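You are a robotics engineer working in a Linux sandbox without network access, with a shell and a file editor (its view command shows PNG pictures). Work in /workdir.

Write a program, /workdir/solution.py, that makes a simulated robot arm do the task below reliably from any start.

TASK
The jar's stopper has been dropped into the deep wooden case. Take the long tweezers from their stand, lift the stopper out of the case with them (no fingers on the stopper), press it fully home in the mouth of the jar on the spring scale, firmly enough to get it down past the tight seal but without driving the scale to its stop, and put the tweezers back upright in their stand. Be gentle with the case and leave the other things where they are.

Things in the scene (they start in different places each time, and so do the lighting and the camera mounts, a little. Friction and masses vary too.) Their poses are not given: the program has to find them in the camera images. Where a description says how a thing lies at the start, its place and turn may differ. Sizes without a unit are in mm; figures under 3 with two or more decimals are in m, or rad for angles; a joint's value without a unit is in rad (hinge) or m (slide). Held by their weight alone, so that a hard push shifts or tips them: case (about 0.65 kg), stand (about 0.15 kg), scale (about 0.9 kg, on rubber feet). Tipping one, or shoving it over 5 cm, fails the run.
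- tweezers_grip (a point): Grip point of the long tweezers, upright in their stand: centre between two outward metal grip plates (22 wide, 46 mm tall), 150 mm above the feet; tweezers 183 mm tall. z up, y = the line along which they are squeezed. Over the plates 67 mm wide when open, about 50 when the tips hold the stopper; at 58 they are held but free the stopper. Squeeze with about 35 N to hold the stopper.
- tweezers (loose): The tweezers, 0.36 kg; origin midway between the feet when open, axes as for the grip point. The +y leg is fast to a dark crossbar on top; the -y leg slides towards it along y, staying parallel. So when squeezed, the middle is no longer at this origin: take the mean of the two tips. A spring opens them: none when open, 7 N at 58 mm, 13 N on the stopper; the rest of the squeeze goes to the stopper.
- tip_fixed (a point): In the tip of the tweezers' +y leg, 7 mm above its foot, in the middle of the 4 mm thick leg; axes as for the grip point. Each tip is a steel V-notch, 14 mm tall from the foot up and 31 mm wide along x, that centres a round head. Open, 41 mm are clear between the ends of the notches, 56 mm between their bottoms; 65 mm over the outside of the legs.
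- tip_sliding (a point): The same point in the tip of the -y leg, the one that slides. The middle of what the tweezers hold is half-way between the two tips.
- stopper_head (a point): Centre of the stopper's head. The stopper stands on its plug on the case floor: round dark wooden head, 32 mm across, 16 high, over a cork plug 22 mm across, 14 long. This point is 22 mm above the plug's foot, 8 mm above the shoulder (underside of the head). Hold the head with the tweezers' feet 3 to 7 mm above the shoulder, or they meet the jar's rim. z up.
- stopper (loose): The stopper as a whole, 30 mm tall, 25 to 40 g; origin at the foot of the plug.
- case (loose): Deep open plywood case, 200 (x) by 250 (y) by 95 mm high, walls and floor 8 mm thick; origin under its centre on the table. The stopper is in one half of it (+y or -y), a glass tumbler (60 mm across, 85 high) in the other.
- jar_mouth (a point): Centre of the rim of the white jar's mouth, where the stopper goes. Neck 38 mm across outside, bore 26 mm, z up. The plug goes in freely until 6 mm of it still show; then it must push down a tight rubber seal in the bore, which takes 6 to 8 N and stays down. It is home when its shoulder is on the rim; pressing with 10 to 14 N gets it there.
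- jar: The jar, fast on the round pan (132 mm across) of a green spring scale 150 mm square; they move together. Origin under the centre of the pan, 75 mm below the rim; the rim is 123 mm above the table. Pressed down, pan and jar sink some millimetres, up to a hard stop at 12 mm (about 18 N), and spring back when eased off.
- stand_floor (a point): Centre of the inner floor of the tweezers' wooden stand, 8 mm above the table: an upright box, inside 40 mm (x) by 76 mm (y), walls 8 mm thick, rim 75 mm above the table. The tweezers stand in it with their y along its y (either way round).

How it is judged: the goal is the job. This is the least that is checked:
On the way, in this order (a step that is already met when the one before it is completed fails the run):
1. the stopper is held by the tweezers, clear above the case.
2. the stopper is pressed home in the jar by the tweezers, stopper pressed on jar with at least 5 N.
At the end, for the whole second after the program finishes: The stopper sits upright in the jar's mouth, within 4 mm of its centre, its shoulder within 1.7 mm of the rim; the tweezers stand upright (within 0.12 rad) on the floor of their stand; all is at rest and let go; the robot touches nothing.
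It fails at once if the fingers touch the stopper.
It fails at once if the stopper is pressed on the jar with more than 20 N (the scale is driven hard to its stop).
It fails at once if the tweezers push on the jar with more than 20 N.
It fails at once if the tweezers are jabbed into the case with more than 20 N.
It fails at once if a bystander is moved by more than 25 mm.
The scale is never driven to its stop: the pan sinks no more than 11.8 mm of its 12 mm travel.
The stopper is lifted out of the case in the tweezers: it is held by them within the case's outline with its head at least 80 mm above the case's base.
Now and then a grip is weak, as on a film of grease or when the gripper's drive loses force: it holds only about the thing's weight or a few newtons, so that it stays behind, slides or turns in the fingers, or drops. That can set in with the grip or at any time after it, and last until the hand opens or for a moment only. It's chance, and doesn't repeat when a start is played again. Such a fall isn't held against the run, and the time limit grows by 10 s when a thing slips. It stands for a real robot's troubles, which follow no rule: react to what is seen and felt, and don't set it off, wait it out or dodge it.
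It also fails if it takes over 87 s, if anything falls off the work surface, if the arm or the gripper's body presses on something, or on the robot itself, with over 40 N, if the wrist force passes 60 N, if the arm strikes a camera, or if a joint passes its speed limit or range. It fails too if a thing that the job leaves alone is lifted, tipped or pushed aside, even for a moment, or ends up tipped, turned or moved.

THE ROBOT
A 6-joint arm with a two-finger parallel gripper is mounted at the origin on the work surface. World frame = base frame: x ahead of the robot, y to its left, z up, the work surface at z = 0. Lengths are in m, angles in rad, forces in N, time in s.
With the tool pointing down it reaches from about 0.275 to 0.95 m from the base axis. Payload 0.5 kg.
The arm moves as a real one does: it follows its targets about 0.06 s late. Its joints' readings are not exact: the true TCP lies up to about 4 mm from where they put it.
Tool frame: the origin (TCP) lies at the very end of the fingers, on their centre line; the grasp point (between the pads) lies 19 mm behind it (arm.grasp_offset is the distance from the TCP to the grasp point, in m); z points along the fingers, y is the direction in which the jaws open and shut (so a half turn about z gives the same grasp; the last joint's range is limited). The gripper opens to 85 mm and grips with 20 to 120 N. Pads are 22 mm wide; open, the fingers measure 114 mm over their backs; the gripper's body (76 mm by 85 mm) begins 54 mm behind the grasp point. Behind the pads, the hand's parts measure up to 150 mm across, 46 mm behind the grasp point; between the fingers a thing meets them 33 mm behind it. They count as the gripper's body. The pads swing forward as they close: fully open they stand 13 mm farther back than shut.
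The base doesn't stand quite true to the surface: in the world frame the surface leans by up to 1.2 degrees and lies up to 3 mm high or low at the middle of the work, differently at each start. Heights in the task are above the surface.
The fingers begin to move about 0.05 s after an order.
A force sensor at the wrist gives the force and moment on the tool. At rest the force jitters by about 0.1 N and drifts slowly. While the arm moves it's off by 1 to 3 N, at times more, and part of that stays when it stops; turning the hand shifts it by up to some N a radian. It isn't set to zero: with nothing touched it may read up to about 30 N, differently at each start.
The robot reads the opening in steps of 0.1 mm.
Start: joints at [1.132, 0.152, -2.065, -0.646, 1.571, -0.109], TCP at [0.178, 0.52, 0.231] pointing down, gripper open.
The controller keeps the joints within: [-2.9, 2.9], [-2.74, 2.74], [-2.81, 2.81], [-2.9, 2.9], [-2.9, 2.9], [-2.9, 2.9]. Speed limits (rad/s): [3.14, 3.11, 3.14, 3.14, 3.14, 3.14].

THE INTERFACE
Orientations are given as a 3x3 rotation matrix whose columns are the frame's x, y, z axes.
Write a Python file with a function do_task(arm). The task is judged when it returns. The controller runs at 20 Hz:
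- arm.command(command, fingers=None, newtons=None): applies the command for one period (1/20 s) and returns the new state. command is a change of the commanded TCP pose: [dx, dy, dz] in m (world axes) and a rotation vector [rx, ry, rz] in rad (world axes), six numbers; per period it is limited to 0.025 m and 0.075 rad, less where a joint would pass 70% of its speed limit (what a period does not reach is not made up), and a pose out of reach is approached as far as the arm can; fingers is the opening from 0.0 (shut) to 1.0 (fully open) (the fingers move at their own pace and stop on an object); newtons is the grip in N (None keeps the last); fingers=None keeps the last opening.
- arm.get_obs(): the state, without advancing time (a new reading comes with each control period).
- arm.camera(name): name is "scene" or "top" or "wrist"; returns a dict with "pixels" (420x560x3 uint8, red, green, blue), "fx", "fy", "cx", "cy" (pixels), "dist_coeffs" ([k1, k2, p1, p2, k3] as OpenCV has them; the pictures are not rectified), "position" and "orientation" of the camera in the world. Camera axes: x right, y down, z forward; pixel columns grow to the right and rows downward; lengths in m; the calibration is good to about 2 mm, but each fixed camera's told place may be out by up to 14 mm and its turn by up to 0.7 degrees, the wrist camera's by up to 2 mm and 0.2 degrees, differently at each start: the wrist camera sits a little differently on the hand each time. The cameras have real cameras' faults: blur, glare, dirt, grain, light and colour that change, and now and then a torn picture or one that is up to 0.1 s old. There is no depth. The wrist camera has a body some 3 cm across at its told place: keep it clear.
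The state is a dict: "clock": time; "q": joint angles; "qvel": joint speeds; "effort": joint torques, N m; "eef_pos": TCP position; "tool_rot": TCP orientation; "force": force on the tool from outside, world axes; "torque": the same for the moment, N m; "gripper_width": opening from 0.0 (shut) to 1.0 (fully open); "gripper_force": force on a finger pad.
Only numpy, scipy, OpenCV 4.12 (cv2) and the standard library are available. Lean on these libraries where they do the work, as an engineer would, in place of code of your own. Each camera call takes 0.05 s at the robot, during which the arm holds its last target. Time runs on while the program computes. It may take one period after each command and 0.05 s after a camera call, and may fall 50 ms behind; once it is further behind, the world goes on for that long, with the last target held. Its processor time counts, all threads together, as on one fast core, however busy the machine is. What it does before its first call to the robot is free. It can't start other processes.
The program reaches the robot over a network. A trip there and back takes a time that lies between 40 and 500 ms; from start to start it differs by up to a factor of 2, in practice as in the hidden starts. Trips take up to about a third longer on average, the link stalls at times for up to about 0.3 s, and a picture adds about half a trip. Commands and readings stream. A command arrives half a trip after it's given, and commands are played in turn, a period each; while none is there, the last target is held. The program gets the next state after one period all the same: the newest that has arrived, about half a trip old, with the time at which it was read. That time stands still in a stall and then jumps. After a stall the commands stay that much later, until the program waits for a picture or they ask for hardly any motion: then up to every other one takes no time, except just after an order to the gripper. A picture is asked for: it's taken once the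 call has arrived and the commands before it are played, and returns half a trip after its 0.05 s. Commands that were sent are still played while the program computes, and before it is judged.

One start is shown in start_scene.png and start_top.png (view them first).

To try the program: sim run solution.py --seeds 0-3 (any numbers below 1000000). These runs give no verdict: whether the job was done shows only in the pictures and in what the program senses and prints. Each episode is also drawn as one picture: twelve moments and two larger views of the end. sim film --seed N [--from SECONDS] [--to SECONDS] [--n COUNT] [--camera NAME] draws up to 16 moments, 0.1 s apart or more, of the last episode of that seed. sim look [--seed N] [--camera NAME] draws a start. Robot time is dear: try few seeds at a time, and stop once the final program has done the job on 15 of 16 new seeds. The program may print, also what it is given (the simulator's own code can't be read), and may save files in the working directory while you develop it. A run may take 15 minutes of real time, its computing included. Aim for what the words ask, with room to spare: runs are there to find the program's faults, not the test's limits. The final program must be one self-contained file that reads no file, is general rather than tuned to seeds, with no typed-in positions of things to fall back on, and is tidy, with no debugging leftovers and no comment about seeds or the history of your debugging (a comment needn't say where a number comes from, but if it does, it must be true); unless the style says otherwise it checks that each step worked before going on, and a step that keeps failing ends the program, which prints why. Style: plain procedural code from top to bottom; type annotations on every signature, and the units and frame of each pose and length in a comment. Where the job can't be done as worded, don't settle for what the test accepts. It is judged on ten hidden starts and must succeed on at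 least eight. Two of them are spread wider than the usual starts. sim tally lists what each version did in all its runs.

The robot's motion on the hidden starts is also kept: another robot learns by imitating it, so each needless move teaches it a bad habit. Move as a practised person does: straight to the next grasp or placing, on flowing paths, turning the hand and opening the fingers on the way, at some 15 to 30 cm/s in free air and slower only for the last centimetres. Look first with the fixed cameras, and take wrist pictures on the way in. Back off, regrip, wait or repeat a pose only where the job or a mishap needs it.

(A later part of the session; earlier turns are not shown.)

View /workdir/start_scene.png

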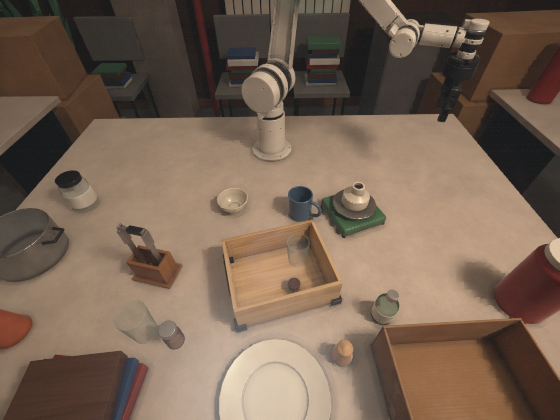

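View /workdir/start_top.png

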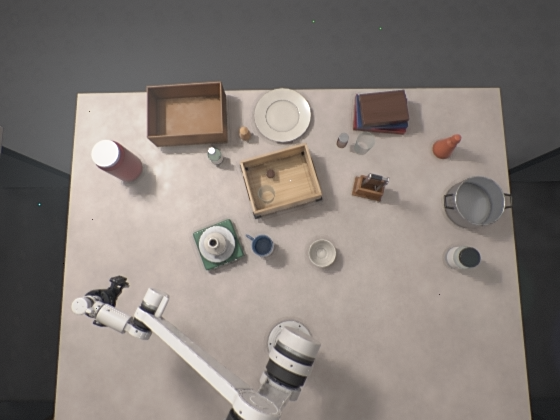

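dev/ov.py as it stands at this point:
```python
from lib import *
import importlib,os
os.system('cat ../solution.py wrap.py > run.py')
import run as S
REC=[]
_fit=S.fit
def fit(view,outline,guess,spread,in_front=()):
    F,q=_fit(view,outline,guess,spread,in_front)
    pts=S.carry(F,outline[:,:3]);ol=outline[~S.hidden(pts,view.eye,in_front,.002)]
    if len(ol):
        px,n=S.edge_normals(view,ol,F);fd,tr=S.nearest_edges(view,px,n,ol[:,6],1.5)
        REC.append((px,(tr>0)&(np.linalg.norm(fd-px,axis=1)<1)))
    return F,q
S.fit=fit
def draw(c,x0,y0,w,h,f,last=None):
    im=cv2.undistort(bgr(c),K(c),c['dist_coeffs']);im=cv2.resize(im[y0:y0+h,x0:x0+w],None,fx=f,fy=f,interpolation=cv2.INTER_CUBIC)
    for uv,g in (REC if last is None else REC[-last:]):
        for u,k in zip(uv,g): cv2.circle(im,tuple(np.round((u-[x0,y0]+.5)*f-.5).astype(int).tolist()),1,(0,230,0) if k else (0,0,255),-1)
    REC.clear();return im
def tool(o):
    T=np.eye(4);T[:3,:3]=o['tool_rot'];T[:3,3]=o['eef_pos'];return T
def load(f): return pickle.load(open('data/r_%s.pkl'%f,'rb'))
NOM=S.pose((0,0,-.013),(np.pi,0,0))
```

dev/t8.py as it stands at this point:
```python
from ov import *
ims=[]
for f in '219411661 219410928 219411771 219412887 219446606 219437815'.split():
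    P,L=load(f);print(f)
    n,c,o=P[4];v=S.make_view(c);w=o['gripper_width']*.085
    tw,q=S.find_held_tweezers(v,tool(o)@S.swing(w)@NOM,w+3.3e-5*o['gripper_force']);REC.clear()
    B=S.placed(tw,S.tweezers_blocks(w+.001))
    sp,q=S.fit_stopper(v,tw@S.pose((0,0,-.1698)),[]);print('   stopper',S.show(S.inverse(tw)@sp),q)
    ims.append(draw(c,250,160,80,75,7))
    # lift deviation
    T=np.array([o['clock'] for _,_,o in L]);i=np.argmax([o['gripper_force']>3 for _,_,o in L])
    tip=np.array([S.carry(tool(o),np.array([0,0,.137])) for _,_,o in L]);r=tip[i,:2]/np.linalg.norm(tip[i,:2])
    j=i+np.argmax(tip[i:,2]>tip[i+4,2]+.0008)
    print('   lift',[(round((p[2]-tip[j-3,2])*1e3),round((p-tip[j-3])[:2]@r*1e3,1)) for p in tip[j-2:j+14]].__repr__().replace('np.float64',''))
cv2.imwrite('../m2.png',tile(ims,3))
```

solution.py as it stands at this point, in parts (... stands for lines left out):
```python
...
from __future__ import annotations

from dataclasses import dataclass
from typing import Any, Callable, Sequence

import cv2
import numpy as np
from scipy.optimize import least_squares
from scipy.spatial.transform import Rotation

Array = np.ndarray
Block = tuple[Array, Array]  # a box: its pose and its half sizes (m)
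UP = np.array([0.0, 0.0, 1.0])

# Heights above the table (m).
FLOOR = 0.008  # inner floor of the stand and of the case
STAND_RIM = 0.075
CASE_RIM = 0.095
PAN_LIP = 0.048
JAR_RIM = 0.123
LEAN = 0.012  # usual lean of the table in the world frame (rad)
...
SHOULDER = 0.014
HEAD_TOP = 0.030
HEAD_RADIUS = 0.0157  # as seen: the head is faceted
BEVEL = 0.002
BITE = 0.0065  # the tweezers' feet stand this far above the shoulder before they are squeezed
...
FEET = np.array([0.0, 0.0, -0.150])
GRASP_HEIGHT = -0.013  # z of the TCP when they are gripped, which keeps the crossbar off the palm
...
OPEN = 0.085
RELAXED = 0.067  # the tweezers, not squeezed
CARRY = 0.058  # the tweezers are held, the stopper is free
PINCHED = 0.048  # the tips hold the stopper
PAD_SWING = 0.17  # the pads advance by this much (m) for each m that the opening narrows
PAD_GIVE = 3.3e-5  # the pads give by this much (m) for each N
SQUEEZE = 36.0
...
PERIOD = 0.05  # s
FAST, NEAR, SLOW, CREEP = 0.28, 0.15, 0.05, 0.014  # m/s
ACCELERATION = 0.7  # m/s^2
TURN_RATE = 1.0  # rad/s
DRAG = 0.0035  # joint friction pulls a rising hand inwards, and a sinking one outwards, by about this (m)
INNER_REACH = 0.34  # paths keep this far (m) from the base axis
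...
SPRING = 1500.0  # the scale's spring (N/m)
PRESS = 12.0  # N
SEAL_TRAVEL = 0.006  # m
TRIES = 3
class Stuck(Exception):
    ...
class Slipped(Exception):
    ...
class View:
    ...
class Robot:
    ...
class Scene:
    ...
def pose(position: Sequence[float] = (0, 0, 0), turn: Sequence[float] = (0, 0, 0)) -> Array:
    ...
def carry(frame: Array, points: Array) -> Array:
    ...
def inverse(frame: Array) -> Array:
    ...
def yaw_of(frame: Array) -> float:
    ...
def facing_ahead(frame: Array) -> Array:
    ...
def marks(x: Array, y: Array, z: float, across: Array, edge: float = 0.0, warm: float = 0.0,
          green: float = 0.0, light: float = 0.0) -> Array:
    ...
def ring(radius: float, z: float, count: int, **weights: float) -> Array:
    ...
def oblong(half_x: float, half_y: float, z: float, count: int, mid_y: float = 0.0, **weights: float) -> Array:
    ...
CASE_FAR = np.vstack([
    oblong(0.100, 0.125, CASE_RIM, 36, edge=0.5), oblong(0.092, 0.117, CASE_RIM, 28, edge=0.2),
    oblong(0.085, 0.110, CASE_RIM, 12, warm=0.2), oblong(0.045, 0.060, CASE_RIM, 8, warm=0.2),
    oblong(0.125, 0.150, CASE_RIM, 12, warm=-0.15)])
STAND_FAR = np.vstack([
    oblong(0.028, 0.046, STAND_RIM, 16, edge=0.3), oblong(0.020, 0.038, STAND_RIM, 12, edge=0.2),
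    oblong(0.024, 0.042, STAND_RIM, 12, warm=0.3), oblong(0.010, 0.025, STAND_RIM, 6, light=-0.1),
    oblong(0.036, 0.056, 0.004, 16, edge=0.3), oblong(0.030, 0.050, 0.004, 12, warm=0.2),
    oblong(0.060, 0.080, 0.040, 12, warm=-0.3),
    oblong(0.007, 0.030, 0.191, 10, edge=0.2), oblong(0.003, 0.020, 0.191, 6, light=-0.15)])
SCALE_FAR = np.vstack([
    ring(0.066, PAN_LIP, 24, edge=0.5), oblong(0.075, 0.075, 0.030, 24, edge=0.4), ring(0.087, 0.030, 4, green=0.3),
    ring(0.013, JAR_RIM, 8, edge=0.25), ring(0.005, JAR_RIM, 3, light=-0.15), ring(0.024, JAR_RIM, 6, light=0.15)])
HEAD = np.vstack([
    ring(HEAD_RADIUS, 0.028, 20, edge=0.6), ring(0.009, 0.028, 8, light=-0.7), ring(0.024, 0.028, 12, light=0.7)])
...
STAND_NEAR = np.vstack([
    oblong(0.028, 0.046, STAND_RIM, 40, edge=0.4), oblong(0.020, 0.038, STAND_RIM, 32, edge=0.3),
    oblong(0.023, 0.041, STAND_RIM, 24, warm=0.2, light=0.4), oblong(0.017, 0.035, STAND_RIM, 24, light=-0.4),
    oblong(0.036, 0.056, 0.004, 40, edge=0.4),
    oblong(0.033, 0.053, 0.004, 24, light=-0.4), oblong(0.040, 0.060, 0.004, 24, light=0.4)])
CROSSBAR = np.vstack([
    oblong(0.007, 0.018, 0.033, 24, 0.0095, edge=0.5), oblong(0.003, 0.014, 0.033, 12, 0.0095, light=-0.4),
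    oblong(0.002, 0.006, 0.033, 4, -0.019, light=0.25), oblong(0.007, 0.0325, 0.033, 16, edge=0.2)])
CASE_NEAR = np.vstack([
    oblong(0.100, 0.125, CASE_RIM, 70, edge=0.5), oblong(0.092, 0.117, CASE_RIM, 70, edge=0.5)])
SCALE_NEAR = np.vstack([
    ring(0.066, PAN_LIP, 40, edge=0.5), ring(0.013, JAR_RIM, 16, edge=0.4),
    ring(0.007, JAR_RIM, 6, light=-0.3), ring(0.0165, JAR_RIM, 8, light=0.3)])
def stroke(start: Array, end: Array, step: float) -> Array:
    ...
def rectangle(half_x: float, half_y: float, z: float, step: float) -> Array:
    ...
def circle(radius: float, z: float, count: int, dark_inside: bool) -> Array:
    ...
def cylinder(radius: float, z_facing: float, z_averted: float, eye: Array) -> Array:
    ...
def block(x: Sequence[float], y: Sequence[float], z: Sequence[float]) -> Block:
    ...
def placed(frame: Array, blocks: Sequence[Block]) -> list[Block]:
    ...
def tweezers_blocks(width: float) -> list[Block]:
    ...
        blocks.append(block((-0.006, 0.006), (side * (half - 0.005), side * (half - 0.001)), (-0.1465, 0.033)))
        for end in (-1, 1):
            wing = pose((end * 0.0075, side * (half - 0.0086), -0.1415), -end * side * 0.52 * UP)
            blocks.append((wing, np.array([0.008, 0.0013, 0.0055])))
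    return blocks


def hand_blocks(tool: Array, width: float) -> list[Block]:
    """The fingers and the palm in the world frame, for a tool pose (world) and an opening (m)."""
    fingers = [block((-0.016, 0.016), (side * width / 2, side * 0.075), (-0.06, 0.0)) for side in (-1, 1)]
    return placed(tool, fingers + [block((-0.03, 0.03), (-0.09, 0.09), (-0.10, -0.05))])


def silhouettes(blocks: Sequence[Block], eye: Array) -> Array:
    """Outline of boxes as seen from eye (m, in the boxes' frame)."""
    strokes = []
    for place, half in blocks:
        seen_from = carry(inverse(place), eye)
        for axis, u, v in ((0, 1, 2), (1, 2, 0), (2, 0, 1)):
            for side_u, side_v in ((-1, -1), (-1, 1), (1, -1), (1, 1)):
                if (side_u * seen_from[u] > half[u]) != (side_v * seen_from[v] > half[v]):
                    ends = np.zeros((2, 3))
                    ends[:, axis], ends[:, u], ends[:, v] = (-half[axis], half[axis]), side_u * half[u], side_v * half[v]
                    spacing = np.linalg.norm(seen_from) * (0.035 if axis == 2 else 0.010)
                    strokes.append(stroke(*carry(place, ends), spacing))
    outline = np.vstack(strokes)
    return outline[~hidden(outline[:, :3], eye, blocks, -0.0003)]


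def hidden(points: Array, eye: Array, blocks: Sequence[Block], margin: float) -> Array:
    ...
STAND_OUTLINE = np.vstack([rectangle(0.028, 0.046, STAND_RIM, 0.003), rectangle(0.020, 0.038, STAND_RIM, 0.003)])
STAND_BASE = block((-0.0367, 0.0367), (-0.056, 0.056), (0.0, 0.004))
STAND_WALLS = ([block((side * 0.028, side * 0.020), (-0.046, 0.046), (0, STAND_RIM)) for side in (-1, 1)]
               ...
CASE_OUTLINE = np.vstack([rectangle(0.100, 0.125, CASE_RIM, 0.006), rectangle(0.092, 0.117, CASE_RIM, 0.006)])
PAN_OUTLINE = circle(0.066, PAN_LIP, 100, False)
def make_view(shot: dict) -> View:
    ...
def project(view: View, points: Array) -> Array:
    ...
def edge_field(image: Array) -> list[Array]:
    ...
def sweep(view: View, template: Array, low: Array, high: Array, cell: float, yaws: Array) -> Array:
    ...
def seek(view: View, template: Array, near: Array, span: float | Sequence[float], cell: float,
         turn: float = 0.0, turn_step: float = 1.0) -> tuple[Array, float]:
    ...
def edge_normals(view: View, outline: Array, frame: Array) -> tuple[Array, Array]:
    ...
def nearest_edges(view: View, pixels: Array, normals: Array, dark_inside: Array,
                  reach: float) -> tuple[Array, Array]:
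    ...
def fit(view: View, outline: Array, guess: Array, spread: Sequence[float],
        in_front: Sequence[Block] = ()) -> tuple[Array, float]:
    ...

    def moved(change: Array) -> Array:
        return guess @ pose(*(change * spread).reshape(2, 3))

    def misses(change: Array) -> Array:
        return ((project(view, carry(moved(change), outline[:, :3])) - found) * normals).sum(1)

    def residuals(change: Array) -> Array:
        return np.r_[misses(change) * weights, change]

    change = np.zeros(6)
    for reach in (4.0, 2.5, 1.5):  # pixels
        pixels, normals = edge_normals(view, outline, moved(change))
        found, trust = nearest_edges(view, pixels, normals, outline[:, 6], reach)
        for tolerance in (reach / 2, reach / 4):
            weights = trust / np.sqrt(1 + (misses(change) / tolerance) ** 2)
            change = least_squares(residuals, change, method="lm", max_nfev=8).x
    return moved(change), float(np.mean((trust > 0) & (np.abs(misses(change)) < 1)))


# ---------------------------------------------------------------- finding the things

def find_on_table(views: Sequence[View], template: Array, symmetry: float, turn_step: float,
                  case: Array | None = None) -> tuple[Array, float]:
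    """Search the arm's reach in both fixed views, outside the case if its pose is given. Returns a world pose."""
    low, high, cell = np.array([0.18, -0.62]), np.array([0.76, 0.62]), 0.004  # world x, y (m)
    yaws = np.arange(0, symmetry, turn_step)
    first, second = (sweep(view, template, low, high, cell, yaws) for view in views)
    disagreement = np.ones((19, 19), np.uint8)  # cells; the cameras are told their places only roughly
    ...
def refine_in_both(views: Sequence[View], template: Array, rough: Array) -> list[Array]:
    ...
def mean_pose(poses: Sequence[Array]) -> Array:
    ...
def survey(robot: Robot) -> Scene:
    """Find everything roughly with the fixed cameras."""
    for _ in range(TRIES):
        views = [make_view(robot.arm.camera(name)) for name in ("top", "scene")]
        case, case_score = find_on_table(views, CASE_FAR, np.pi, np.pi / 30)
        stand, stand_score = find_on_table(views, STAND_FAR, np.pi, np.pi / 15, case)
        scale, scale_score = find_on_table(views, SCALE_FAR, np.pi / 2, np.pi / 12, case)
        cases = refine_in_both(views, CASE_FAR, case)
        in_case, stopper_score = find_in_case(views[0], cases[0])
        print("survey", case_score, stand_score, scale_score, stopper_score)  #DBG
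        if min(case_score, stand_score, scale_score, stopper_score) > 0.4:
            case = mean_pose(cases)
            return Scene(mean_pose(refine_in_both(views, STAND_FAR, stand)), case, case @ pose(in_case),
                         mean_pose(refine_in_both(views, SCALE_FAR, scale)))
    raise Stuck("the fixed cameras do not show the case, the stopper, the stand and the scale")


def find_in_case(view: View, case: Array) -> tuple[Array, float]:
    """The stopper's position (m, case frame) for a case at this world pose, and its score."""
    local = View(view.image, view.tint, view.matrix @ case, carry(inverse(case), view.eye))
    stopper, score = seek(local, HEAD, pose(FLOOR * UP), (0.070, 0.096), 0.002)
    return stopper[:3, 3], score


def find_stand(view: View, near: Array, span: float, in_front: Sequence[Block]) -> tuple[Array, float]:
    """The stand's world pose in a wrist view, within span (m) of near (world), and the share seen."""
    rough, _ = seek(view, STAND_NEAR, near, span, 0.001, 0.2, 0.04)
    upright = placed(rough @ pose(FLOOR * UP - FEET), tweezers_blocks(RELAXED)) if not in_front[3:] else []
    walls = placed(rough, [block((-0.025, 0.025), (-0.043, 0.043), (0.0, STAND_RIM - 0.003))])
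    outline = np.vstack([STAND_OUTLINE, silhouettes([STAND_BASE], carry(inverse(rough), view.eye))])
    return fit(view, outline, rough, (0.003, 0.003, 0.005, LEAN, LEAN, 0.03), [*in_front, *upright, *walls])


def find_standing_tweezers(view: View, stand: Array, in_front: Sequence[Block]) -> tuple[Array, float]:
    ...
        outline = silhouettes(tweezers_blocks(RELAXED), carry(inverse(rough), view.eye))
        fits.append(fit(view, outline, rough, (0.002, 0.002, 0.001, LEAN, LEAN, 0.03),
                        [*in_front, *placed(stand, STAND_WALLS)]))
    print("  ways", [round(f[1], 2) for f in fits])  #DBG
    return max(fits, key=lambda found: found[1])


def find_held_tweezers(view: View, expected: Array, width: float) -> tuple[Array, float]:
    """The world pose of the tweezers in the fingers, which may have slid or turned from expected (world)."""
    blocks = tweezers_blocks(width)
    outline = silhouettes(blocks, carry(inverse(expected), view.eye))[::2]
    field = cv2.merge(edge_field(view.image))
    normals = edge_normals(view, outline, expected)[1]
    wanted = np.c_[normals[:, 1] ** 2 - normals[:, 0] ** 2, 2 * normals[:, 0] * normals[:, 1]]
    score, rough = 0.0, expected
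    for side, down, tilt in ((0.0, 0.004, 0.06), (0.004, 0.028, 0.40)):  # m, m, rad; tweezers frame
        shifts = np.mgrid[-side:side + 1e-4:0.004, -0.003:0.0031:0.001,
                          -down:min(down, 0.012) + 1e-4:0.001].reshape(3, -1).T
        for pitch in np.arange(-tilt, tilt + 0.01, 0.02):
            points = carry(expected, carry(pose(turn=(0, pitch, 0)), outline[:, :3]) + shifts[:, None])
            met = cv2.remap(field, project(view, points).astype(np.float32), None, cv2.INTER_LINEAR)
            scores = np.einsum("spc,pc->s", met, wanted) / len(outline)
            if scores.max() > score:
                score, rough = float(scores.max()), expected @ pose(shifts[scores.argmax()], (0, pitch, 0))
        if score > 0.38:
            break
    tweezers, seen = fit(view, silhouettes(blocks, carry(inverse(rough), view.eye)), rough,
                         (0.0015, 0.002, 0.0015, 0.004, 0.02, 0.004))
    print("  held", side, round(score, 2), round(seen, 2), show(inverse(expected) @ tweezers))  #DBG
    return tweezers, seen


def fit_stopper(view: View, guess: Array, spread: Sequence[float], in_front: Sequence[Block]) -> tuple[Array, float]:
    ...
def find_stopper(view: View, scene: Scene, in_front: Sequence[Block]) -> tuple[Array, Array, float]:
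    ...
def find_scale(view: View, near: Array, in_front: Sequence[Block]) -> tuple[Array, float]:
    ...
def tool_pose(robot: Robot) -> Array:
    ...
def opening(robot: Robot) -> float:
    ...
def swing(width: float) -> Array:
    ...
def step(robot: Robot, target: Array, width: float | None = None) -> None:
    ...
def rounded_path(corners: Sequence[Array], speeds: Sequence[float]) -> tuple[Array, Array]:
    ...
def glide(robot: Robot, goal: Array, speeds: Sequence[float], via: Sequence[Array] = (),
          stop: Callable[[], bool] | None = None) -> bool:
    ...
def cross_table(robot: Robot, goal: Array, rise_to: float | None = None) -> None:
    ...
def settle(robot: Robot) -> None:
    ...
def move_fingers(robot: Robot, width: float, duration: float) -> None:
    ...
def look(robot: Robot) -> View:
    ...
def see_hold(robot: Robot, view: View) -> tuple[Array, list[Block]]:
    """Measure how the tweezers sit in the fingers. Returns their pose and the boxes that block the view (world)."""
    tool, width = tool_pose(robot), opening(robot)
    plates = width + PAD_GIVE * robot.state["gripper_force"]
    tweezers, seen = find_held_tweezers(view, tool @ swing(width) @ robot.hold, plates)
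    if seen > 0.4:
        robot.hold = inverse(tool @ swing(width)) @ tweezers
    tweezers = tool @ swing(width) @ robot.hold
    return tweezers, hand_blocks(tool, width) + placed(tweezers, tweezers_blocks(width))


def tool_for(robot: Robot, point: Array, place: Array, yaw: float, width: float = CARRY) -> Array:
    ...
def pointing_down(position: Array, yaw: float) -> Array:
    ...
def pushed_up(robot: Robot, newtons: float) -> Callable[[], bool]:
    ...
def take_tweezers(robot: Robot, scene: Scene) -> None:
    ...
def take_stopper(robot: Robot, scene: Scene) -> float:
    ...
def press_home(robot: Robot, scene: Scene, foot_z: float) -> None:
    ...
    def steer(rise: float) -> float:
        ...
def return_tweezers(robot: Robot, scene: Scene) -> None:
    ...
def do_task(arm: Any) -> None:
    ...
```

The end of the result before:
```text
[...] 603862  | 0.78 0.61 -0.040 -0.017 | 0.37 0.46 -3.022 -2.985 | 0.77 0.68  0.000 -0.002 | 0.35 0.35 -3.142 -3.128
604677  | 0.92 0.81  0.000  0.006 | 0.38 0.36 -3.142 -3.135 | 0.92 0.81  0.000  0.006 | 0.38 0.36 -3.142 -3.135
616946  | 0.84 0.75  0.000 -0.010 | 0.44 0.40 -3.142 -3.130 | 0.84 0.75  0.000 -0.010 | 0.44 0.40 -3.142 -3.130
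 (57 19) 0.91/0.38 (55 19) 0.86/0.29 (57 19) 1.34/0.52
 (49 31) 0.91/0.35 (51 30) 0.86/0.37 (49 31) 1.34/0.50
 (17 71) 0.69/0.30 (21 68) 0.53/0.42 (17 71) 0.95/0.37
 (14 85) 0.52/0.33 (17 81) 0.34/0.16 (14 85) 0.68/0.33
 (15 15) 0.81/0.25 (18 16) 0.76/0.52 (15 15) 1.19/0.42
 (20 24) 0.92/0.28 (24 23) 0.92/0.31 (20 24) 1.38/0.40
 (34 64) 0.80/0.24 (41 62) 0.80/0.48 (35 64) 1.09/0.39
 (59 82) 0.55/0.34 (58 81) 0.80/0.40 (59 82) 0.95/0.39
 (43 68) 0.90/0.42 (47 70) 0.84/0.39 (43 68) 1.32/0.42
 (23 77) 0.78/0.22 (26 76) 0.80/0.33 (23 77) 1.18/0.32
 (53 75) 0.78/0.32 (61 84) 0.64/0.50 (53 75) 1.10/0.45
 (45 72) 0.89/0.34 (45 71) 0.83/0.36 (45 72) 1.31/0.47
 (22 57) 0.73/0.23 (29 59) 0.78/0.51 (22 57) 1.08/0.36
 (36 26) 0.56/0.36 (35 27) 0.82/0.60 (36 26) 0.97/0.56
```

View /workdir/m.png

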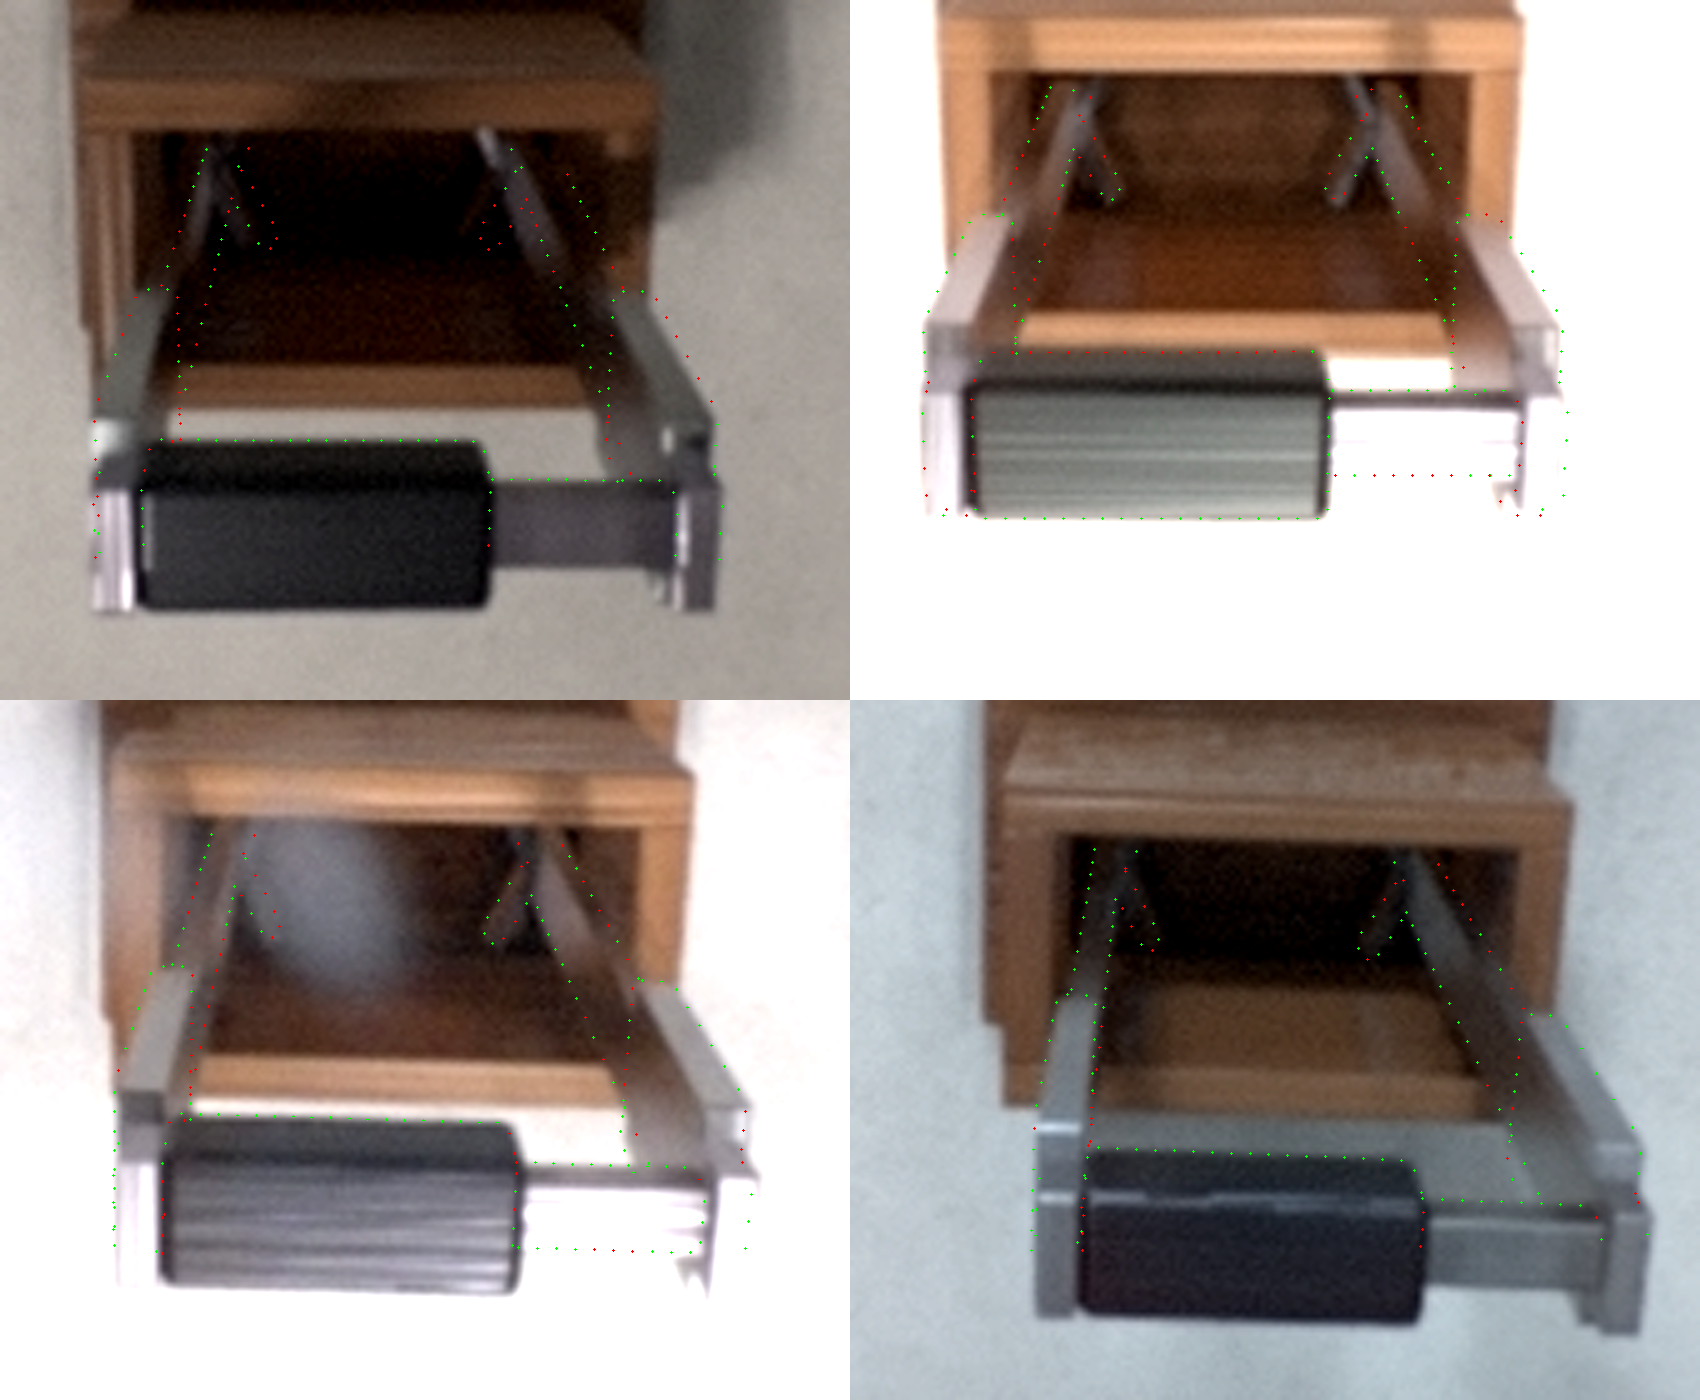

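```bash
cd /workdir; python3 - <<'E'
s=open('solution.py').read()
def rep(a,b):
    global s
    assert s.count(a)==1,(s.count(a),a)
    s=s.replace(a,b)
def between(a,b,new):
    global s
    i=s.index(a);j=s.index(b,i) if b else len(s);s=s[:i]+new+s[j:]
rep("from scipy.optimize import least_squares\n","")
between('def hand_blocks','def silhouettes','''def finger_blocks(tool: Array, width: float) -> list[Block]:
    """The fingers in the world frame, for a tool pose (world) and an opening (m)."""
    return placed(tool, [block((-0.014, 0.014), (side * width / 2, side * 0.075), (-0.06, 0.0)) for side in (-1, 1)])


''')
s=s.replace("hand_blocks(","finger_blocks(")
between("    def residuals(change","\n\n# ---------------------------------------------------------------- finding",'''    change = np.zeros(6)  # in units of spread
    for reach in (4.0, 3.0, 2.5, 2.0, 1.5, 1.5):  # pixels
        pixels, normals = edge_normals(view, outline, moved(change))
        found, trust = nearest_edges(view, pixels, normals, outline[:, 6], reach)
        miss = misses(change)
        slopes = np.column_stack([(misses(change + nudge) - miss) / 0.1 for nudge in 0.1 * np.eye(6)])
        update = np.zeros(6)
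        for tolerance in (reach, reach / 2, reach / 4):
            weights = trust / np.sqrt(1 + ((miss + slopes @ update) / tolerance) ** 2)
            update = np.linalg.lstsq(np.vstack([slopes * weights[:, None], np.eye(6)]),
                                     -np.r_[miss * weights, change], rcond=None)[0]
        change += update
    return moved(change), float(np.mean((trust > 0) & (np.abs(misses(change)) < 1)))
''')
between("    fits = []\n","def find_held",'''    roughs = [seek(view, CROSSBAR, stand @ pose(FLOOR * UP - FEET, way_round * UP), 0.008, 0.0007)[0]
              for way_round in (0.0, np.pi)]
    blocking = [*in_front, *placed(stand, STAND_WALLS)]
    fits = []
    for rough in roughs:
        outline = silhouettes(tweezers_blocks(RELAXED), carry(inverse(rough), view.eye))
        fits.append(fit(view, outline, rough, (0.002, 0.002, 0.001, LEAN, LEAN, 0.04), blocking))
    print("  ways", [round(f[1], 2) for f in fits])  #DBG
    return max(fits, key=lambda found: found[1])


''')
rep("(0.0015, 0.002, 0.0015, 0.004, 0.02, 0.004))","(0.0015, 0.002, 0.0015, 0.005, 0.02, 0.03))")
rep("        in_case, stopper_score = find_in_case(views[0], cases[0])","        in_case, stopper_score = find_in_case(views, cases)")
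between("def find_in_case","def find_stand(",'''def find_in_case(views: Sequence[View], cases: Sequence[Array]) -> tuple[Array, float]:
    """The stopper's position (m, case frame) and its score, from the two fixed views and the case's pose in each."""
    corner, cell = np.array([0.070, 0.096]), 0.002  # case frame (m)
    template = HEAD + np.r_[0, 0, FLOOR, np.zeros(5)]
    above, aslant = (sweep(View(view.image, view.tint, view.matrix @ case, carry(inverse(case), view.eye)),
                           template, -corner, corner, cell, np.zeros(1))[0] for view, case in zip(views, cases))
    both = above + 0.5 * cv2.dilate(aslant, np.ones((9, 9), np.uint8))  # a wall may hide it from the slanted view
    place = np.array(np.unravel_index(both.argmax(), both.shape)) * cell - corner
    return np.r_[place, FLOOR], float(both.max())


''')
open('solution.py','w').write(s)
E
cd dev; cat > t11.py <<'E'
from ov import *
import io,contextlib,time
for f in sorted(glob.glob('data/r_*'))[2:]:
    P,L=pickle.load(open(f,'rb'));W=[p for p in P if p[0]=='wrist'];print(f)
    for n,c,o in W:
        t=time.process_time();v=S.make_view(c);T=tool(o);w=o['gripper_width']*.085
        if w>.08:
            H=S.finger_blocks(T,.085)
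            near=S.pose(np.r_[S.carry(T,np.array([-.01,0,0]))[:2],0],(S.yaw_of(T@S.pose(turn=(np.pi,0,0))))*S.UP)
            st,q=S.find_stand(v,near,.035,H)
            with contextlib.redirect_stdout(io.StringIO()) as b: tw,q2=S.find_standing_tweezers(v,st,H)
            print('  ',S.show(st),'%.2f'%q,S.show(S.inverse(st)@tw),b.getvalue().strip().replace('np.float64',''),'%.2f'%(time.process_time()-t))
        else: S.find_held_tweezers(v,T@S.swing(w)@NOM,w+3.3e-5*o['gripper_force'])
E
python3 t11.py
```

```text
data/r_219410928.pkl
   [ 405.3 -334.5    1.7][-0.008  0.006 -0.067] 0.94 [  1.9   0.3 158.7][ 0.003  0.007 -0.012] ways [0.78, 0.42] 0.11
  held 0.0 0.49 0.66 [ 0.5  1.6 -0.4][-0.     0.027 -0.002]
  held 0.0 0.62 0.65 [ 1.1  1.1 -0. ][ 0.002  0.035 -0.003]
  held 0.0 0.53 0.72 [ 0.7  1.6 -0.1][0.    0.028 0.   ]
   [ 404.  -334.5    2.1][-0.009  0.007 -0.074] 0.95 [  3.1   0.2 158.2][0.    0.007 0.007] ways [0.66, 0.51] 0.10
data/r_219411661.pkl
   [ 400.4 -386.4    0.5][-0.002 -0.004  0.189] 0.98 [  0.9  -1.1 158.4][ 0.009  0.009 -0.003] ways [0.84, 0.44] 0.11
  held 0.0 0.61 0.82 [ 0.3 -0.1 -1.4][0.002 0.016 0.001]
  held 0.0 0.6 0.77 [ 0.1 -0.6 -1.7][ 0.004  0.018 -0.002]
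  held 0.0 0.62 0.77 [ 0.6 -0.2 -1.1][ 0.002  0.019 -0.001]
   [ 400.3 -386.4    0.7][-0.001 -0.002  0.188] 0.92 [  2.2  -2.4 158.2][ 0.006  0.006 -0.002] ways [0.72, 0.36] 0.09
data/r_219411771.pkl
   [ 349.4 -324.9   -4.9][ 0.002 -0.008 -0.353] 1.00 [  1.2  -0.2 158.5][ 0.001  0.012 -0.008] ways [0.78, 0.34] 0.09
  held 0.0 0.58 0.73 [ 0.5  0.1 -1. ][-0.001  0.01  -0.003]
  held 0.0 0.61 0.75 [ 0.9 -0.1 -0.9][ 0.     0.012 -0.001]
  held 0.0 0.61 0.74 [ 0.8  0.1 -0.6][-0.001  0.012 -0.004]
   [ 348.5 -324.1   -5. ][ 0.004 -0.011 -0.359] 0.96 [  2.2  -2.6 157.9][ 0.001  0.013 -0.014] ways [0.69, 0.31] 0.10
data/r_219412887.pkl
   [ 604.8 -331.7    1.7][-0.004 -0.019 -0.265] 0.91 [  0.4  -1.  158.1][ 0.008  0.009 -0.007] ways [0.79, 0.47] 0.10
  held 0.0 0.58 0.69 [ 0.8  0.2 -1.1][ 0.001 -0.017 -0.005]
  held 0.0 0.64 0.7 [ 0.7  0.2 -1.5][-0.    -0.012  0.005]
  held 0.0 0.62 0.71 [ 1.   0.3 -0.7][-0.    -0.011  0.004]
  held 0.0 0.63 0.69 [ 0.9  0.3 -1.3][-0.    -0.012  0.005]
  held 0.0 0.56 0.68 [ 0.9  0.3 -1. ][ 0.002 -0.017 -0.006]
   [ 603.5 -331.2    1.1][-0.007 -0.021 -0.27 ] 0.95 [  2.8  -4.3 158.2][0.012 0.008 0.001] ways [0.75, 0.39] 0.11
data/r_219437815.pkl
   [354.7 286.6   3.7][ 0.009 -0.002 -0.359] 0.86 [  0.6  -0.6 158.8][ 0.006  0.005 -0.008] ways [0.74, 0.43] 0.09
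  held 0.0 0.57 0.68 [-0.3 -0.1 -2.7][ 0.005  0.019 -0.   ]
  held 0.0 0.56 0.59 [ 0.3 -0.4 -2.1][ 0.006  0.023 -0.002]
  held 0.0 0.61 0.7 [ 0.2 -0.4 -1.9][ 0.002  0.021 -0.007]
   [352.2 284.9   4.5][ 0.01   0.002 -0.348] 0.83 [  3.   -1.5 158.2][ 0.004  0.003 -0.015] ways [0.66, 0.43] 0.07
data/r_219446606.pkl
   [ 482.1 -368.9    4.2][-0.011 -0.    -0.252] 0.98 [  1.8   0.1 158.3][0.002 0.012 0.003] ways [0.62, 0.47] 0.10
  held 0.0 0.47 0.62 [ 1.5  0.2 -0.3][-0.007  0.039  0.03 ]
  held 0.0 0.51 0.75 [ 0.4  0.4 -2.6][-0.01   0.031  0.035]
  held 0.0 0.54 0.63 [ 0.2  0.4 -2.7][-0.01   0.031  0.039]
   [ 481.1 -368.6    3.6][-0.01  -0.001 -0.26 ] 0.90 [  4.1   2.8 158.3][-0.002  0.008  0.004] ways [0.61, 0.54] 0.10
data/r_219601984.pkl
   [378.  331.7  -0.2][-0.009 -0.003  0.337] 0.91 [  1.3  -0.3 158.2][ 0.001  0.01  -0.006] ways [0.79, 0.38] 0.10
  held 0.0 0.52 0.73 [ 0.3 -0.3  0.1][-0.002  0.022 -0.   ]
  held 0.0 0.58 0.71 [ 0.6 -0.6  0.3][-0.001  0.032  0.002]
  held 0.0 0.57 0.77 [ 0.3 -0.5  0.2][-0.002  0.029 -0.   ]
   [378.2 331.5  -0.1][-0.007 -0.007  0.337] 0.95 [  3.6   1.8 158.5][-0.001  0.015  0.008] ways [0.66, 0.43] 0.10
data/r_219603862.pkl
   [466.1 324.5   5. ][ 0.003 -0.004 -0.132] 0.90 [  2.    0.9 158.7][-0.007  0.013  0.003] ways [0.67, 0.48] 0.10
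  held 0.0 0.48 0.59 [ 0.3 -0.4 -0.3][0.001 0.028 0.008]
  held 0.0 0.59 0.67 [ 0.9 -0.6  0.6][0.002 0.038 0.004]
  held 0.0 0.56 0.6 [ 0.4 -0.4 -0.2][-0.001  0.035  0.005]
   [466.3 324.5   5.7][ 0.001 -0.002 -0.133] 0.86 [  3.1   0.5 158.5][0.004 0.012 0.007] ways [0.56, 0.51] 0.10
data/r_219604677.pkl
   [477.2 292.2   0.3][-0.    -0.003 -0.105] 0.91 [  1.3   0.6 158.9][-0.009  0.008  0.004] ways [0.8, 0.33] 0.10
  held 0.0 0.52 0.69 [1.  1.1 0.4][-0.005  0.024 -0.   ]
  held 0.0 0.61 0.76 [1.2 1.2 0.4][-0.007  0.031  0.003]
  held 0.0 0.55 0.72 [1.5 1.  0.8][-0.004  0.027 -0.003]
   [477.7 291.8   1.4][-0.004 -0.007 -0.101] 0.92 [  2.9   2.7 158.2][-0.005  0.011  0.013] ways [0.7, 0.39] 0.10
data/r_219616946.pkl
   [ 613.8 -308.3   -0.3][ 0.004 -0.011  0.265] 0.97 [  0.8   0.2 159. ][ 0.002  0.004 -0.01 ] ways [0.74, 0.48] 0.07
  held 0.004 0.41 0.66 [3.4 0.5 1.3][0.005 0.012 0.058]
  held 0.0 0.43 0.59 [ 1.1  0.6 -2.3][0.002 0.003 0.05 ]
  held 0.004 0.4 0.66 [3.5 0.4 1.1][0.005 0.014 0.059]
   [ 614.  -308.1    0.4][-0.001 -0.011  0.265] 0.97 [  1.7  -3.7 158.1][0.009 0.009 0.032] ways [0.66, 0.42] 0.07
```

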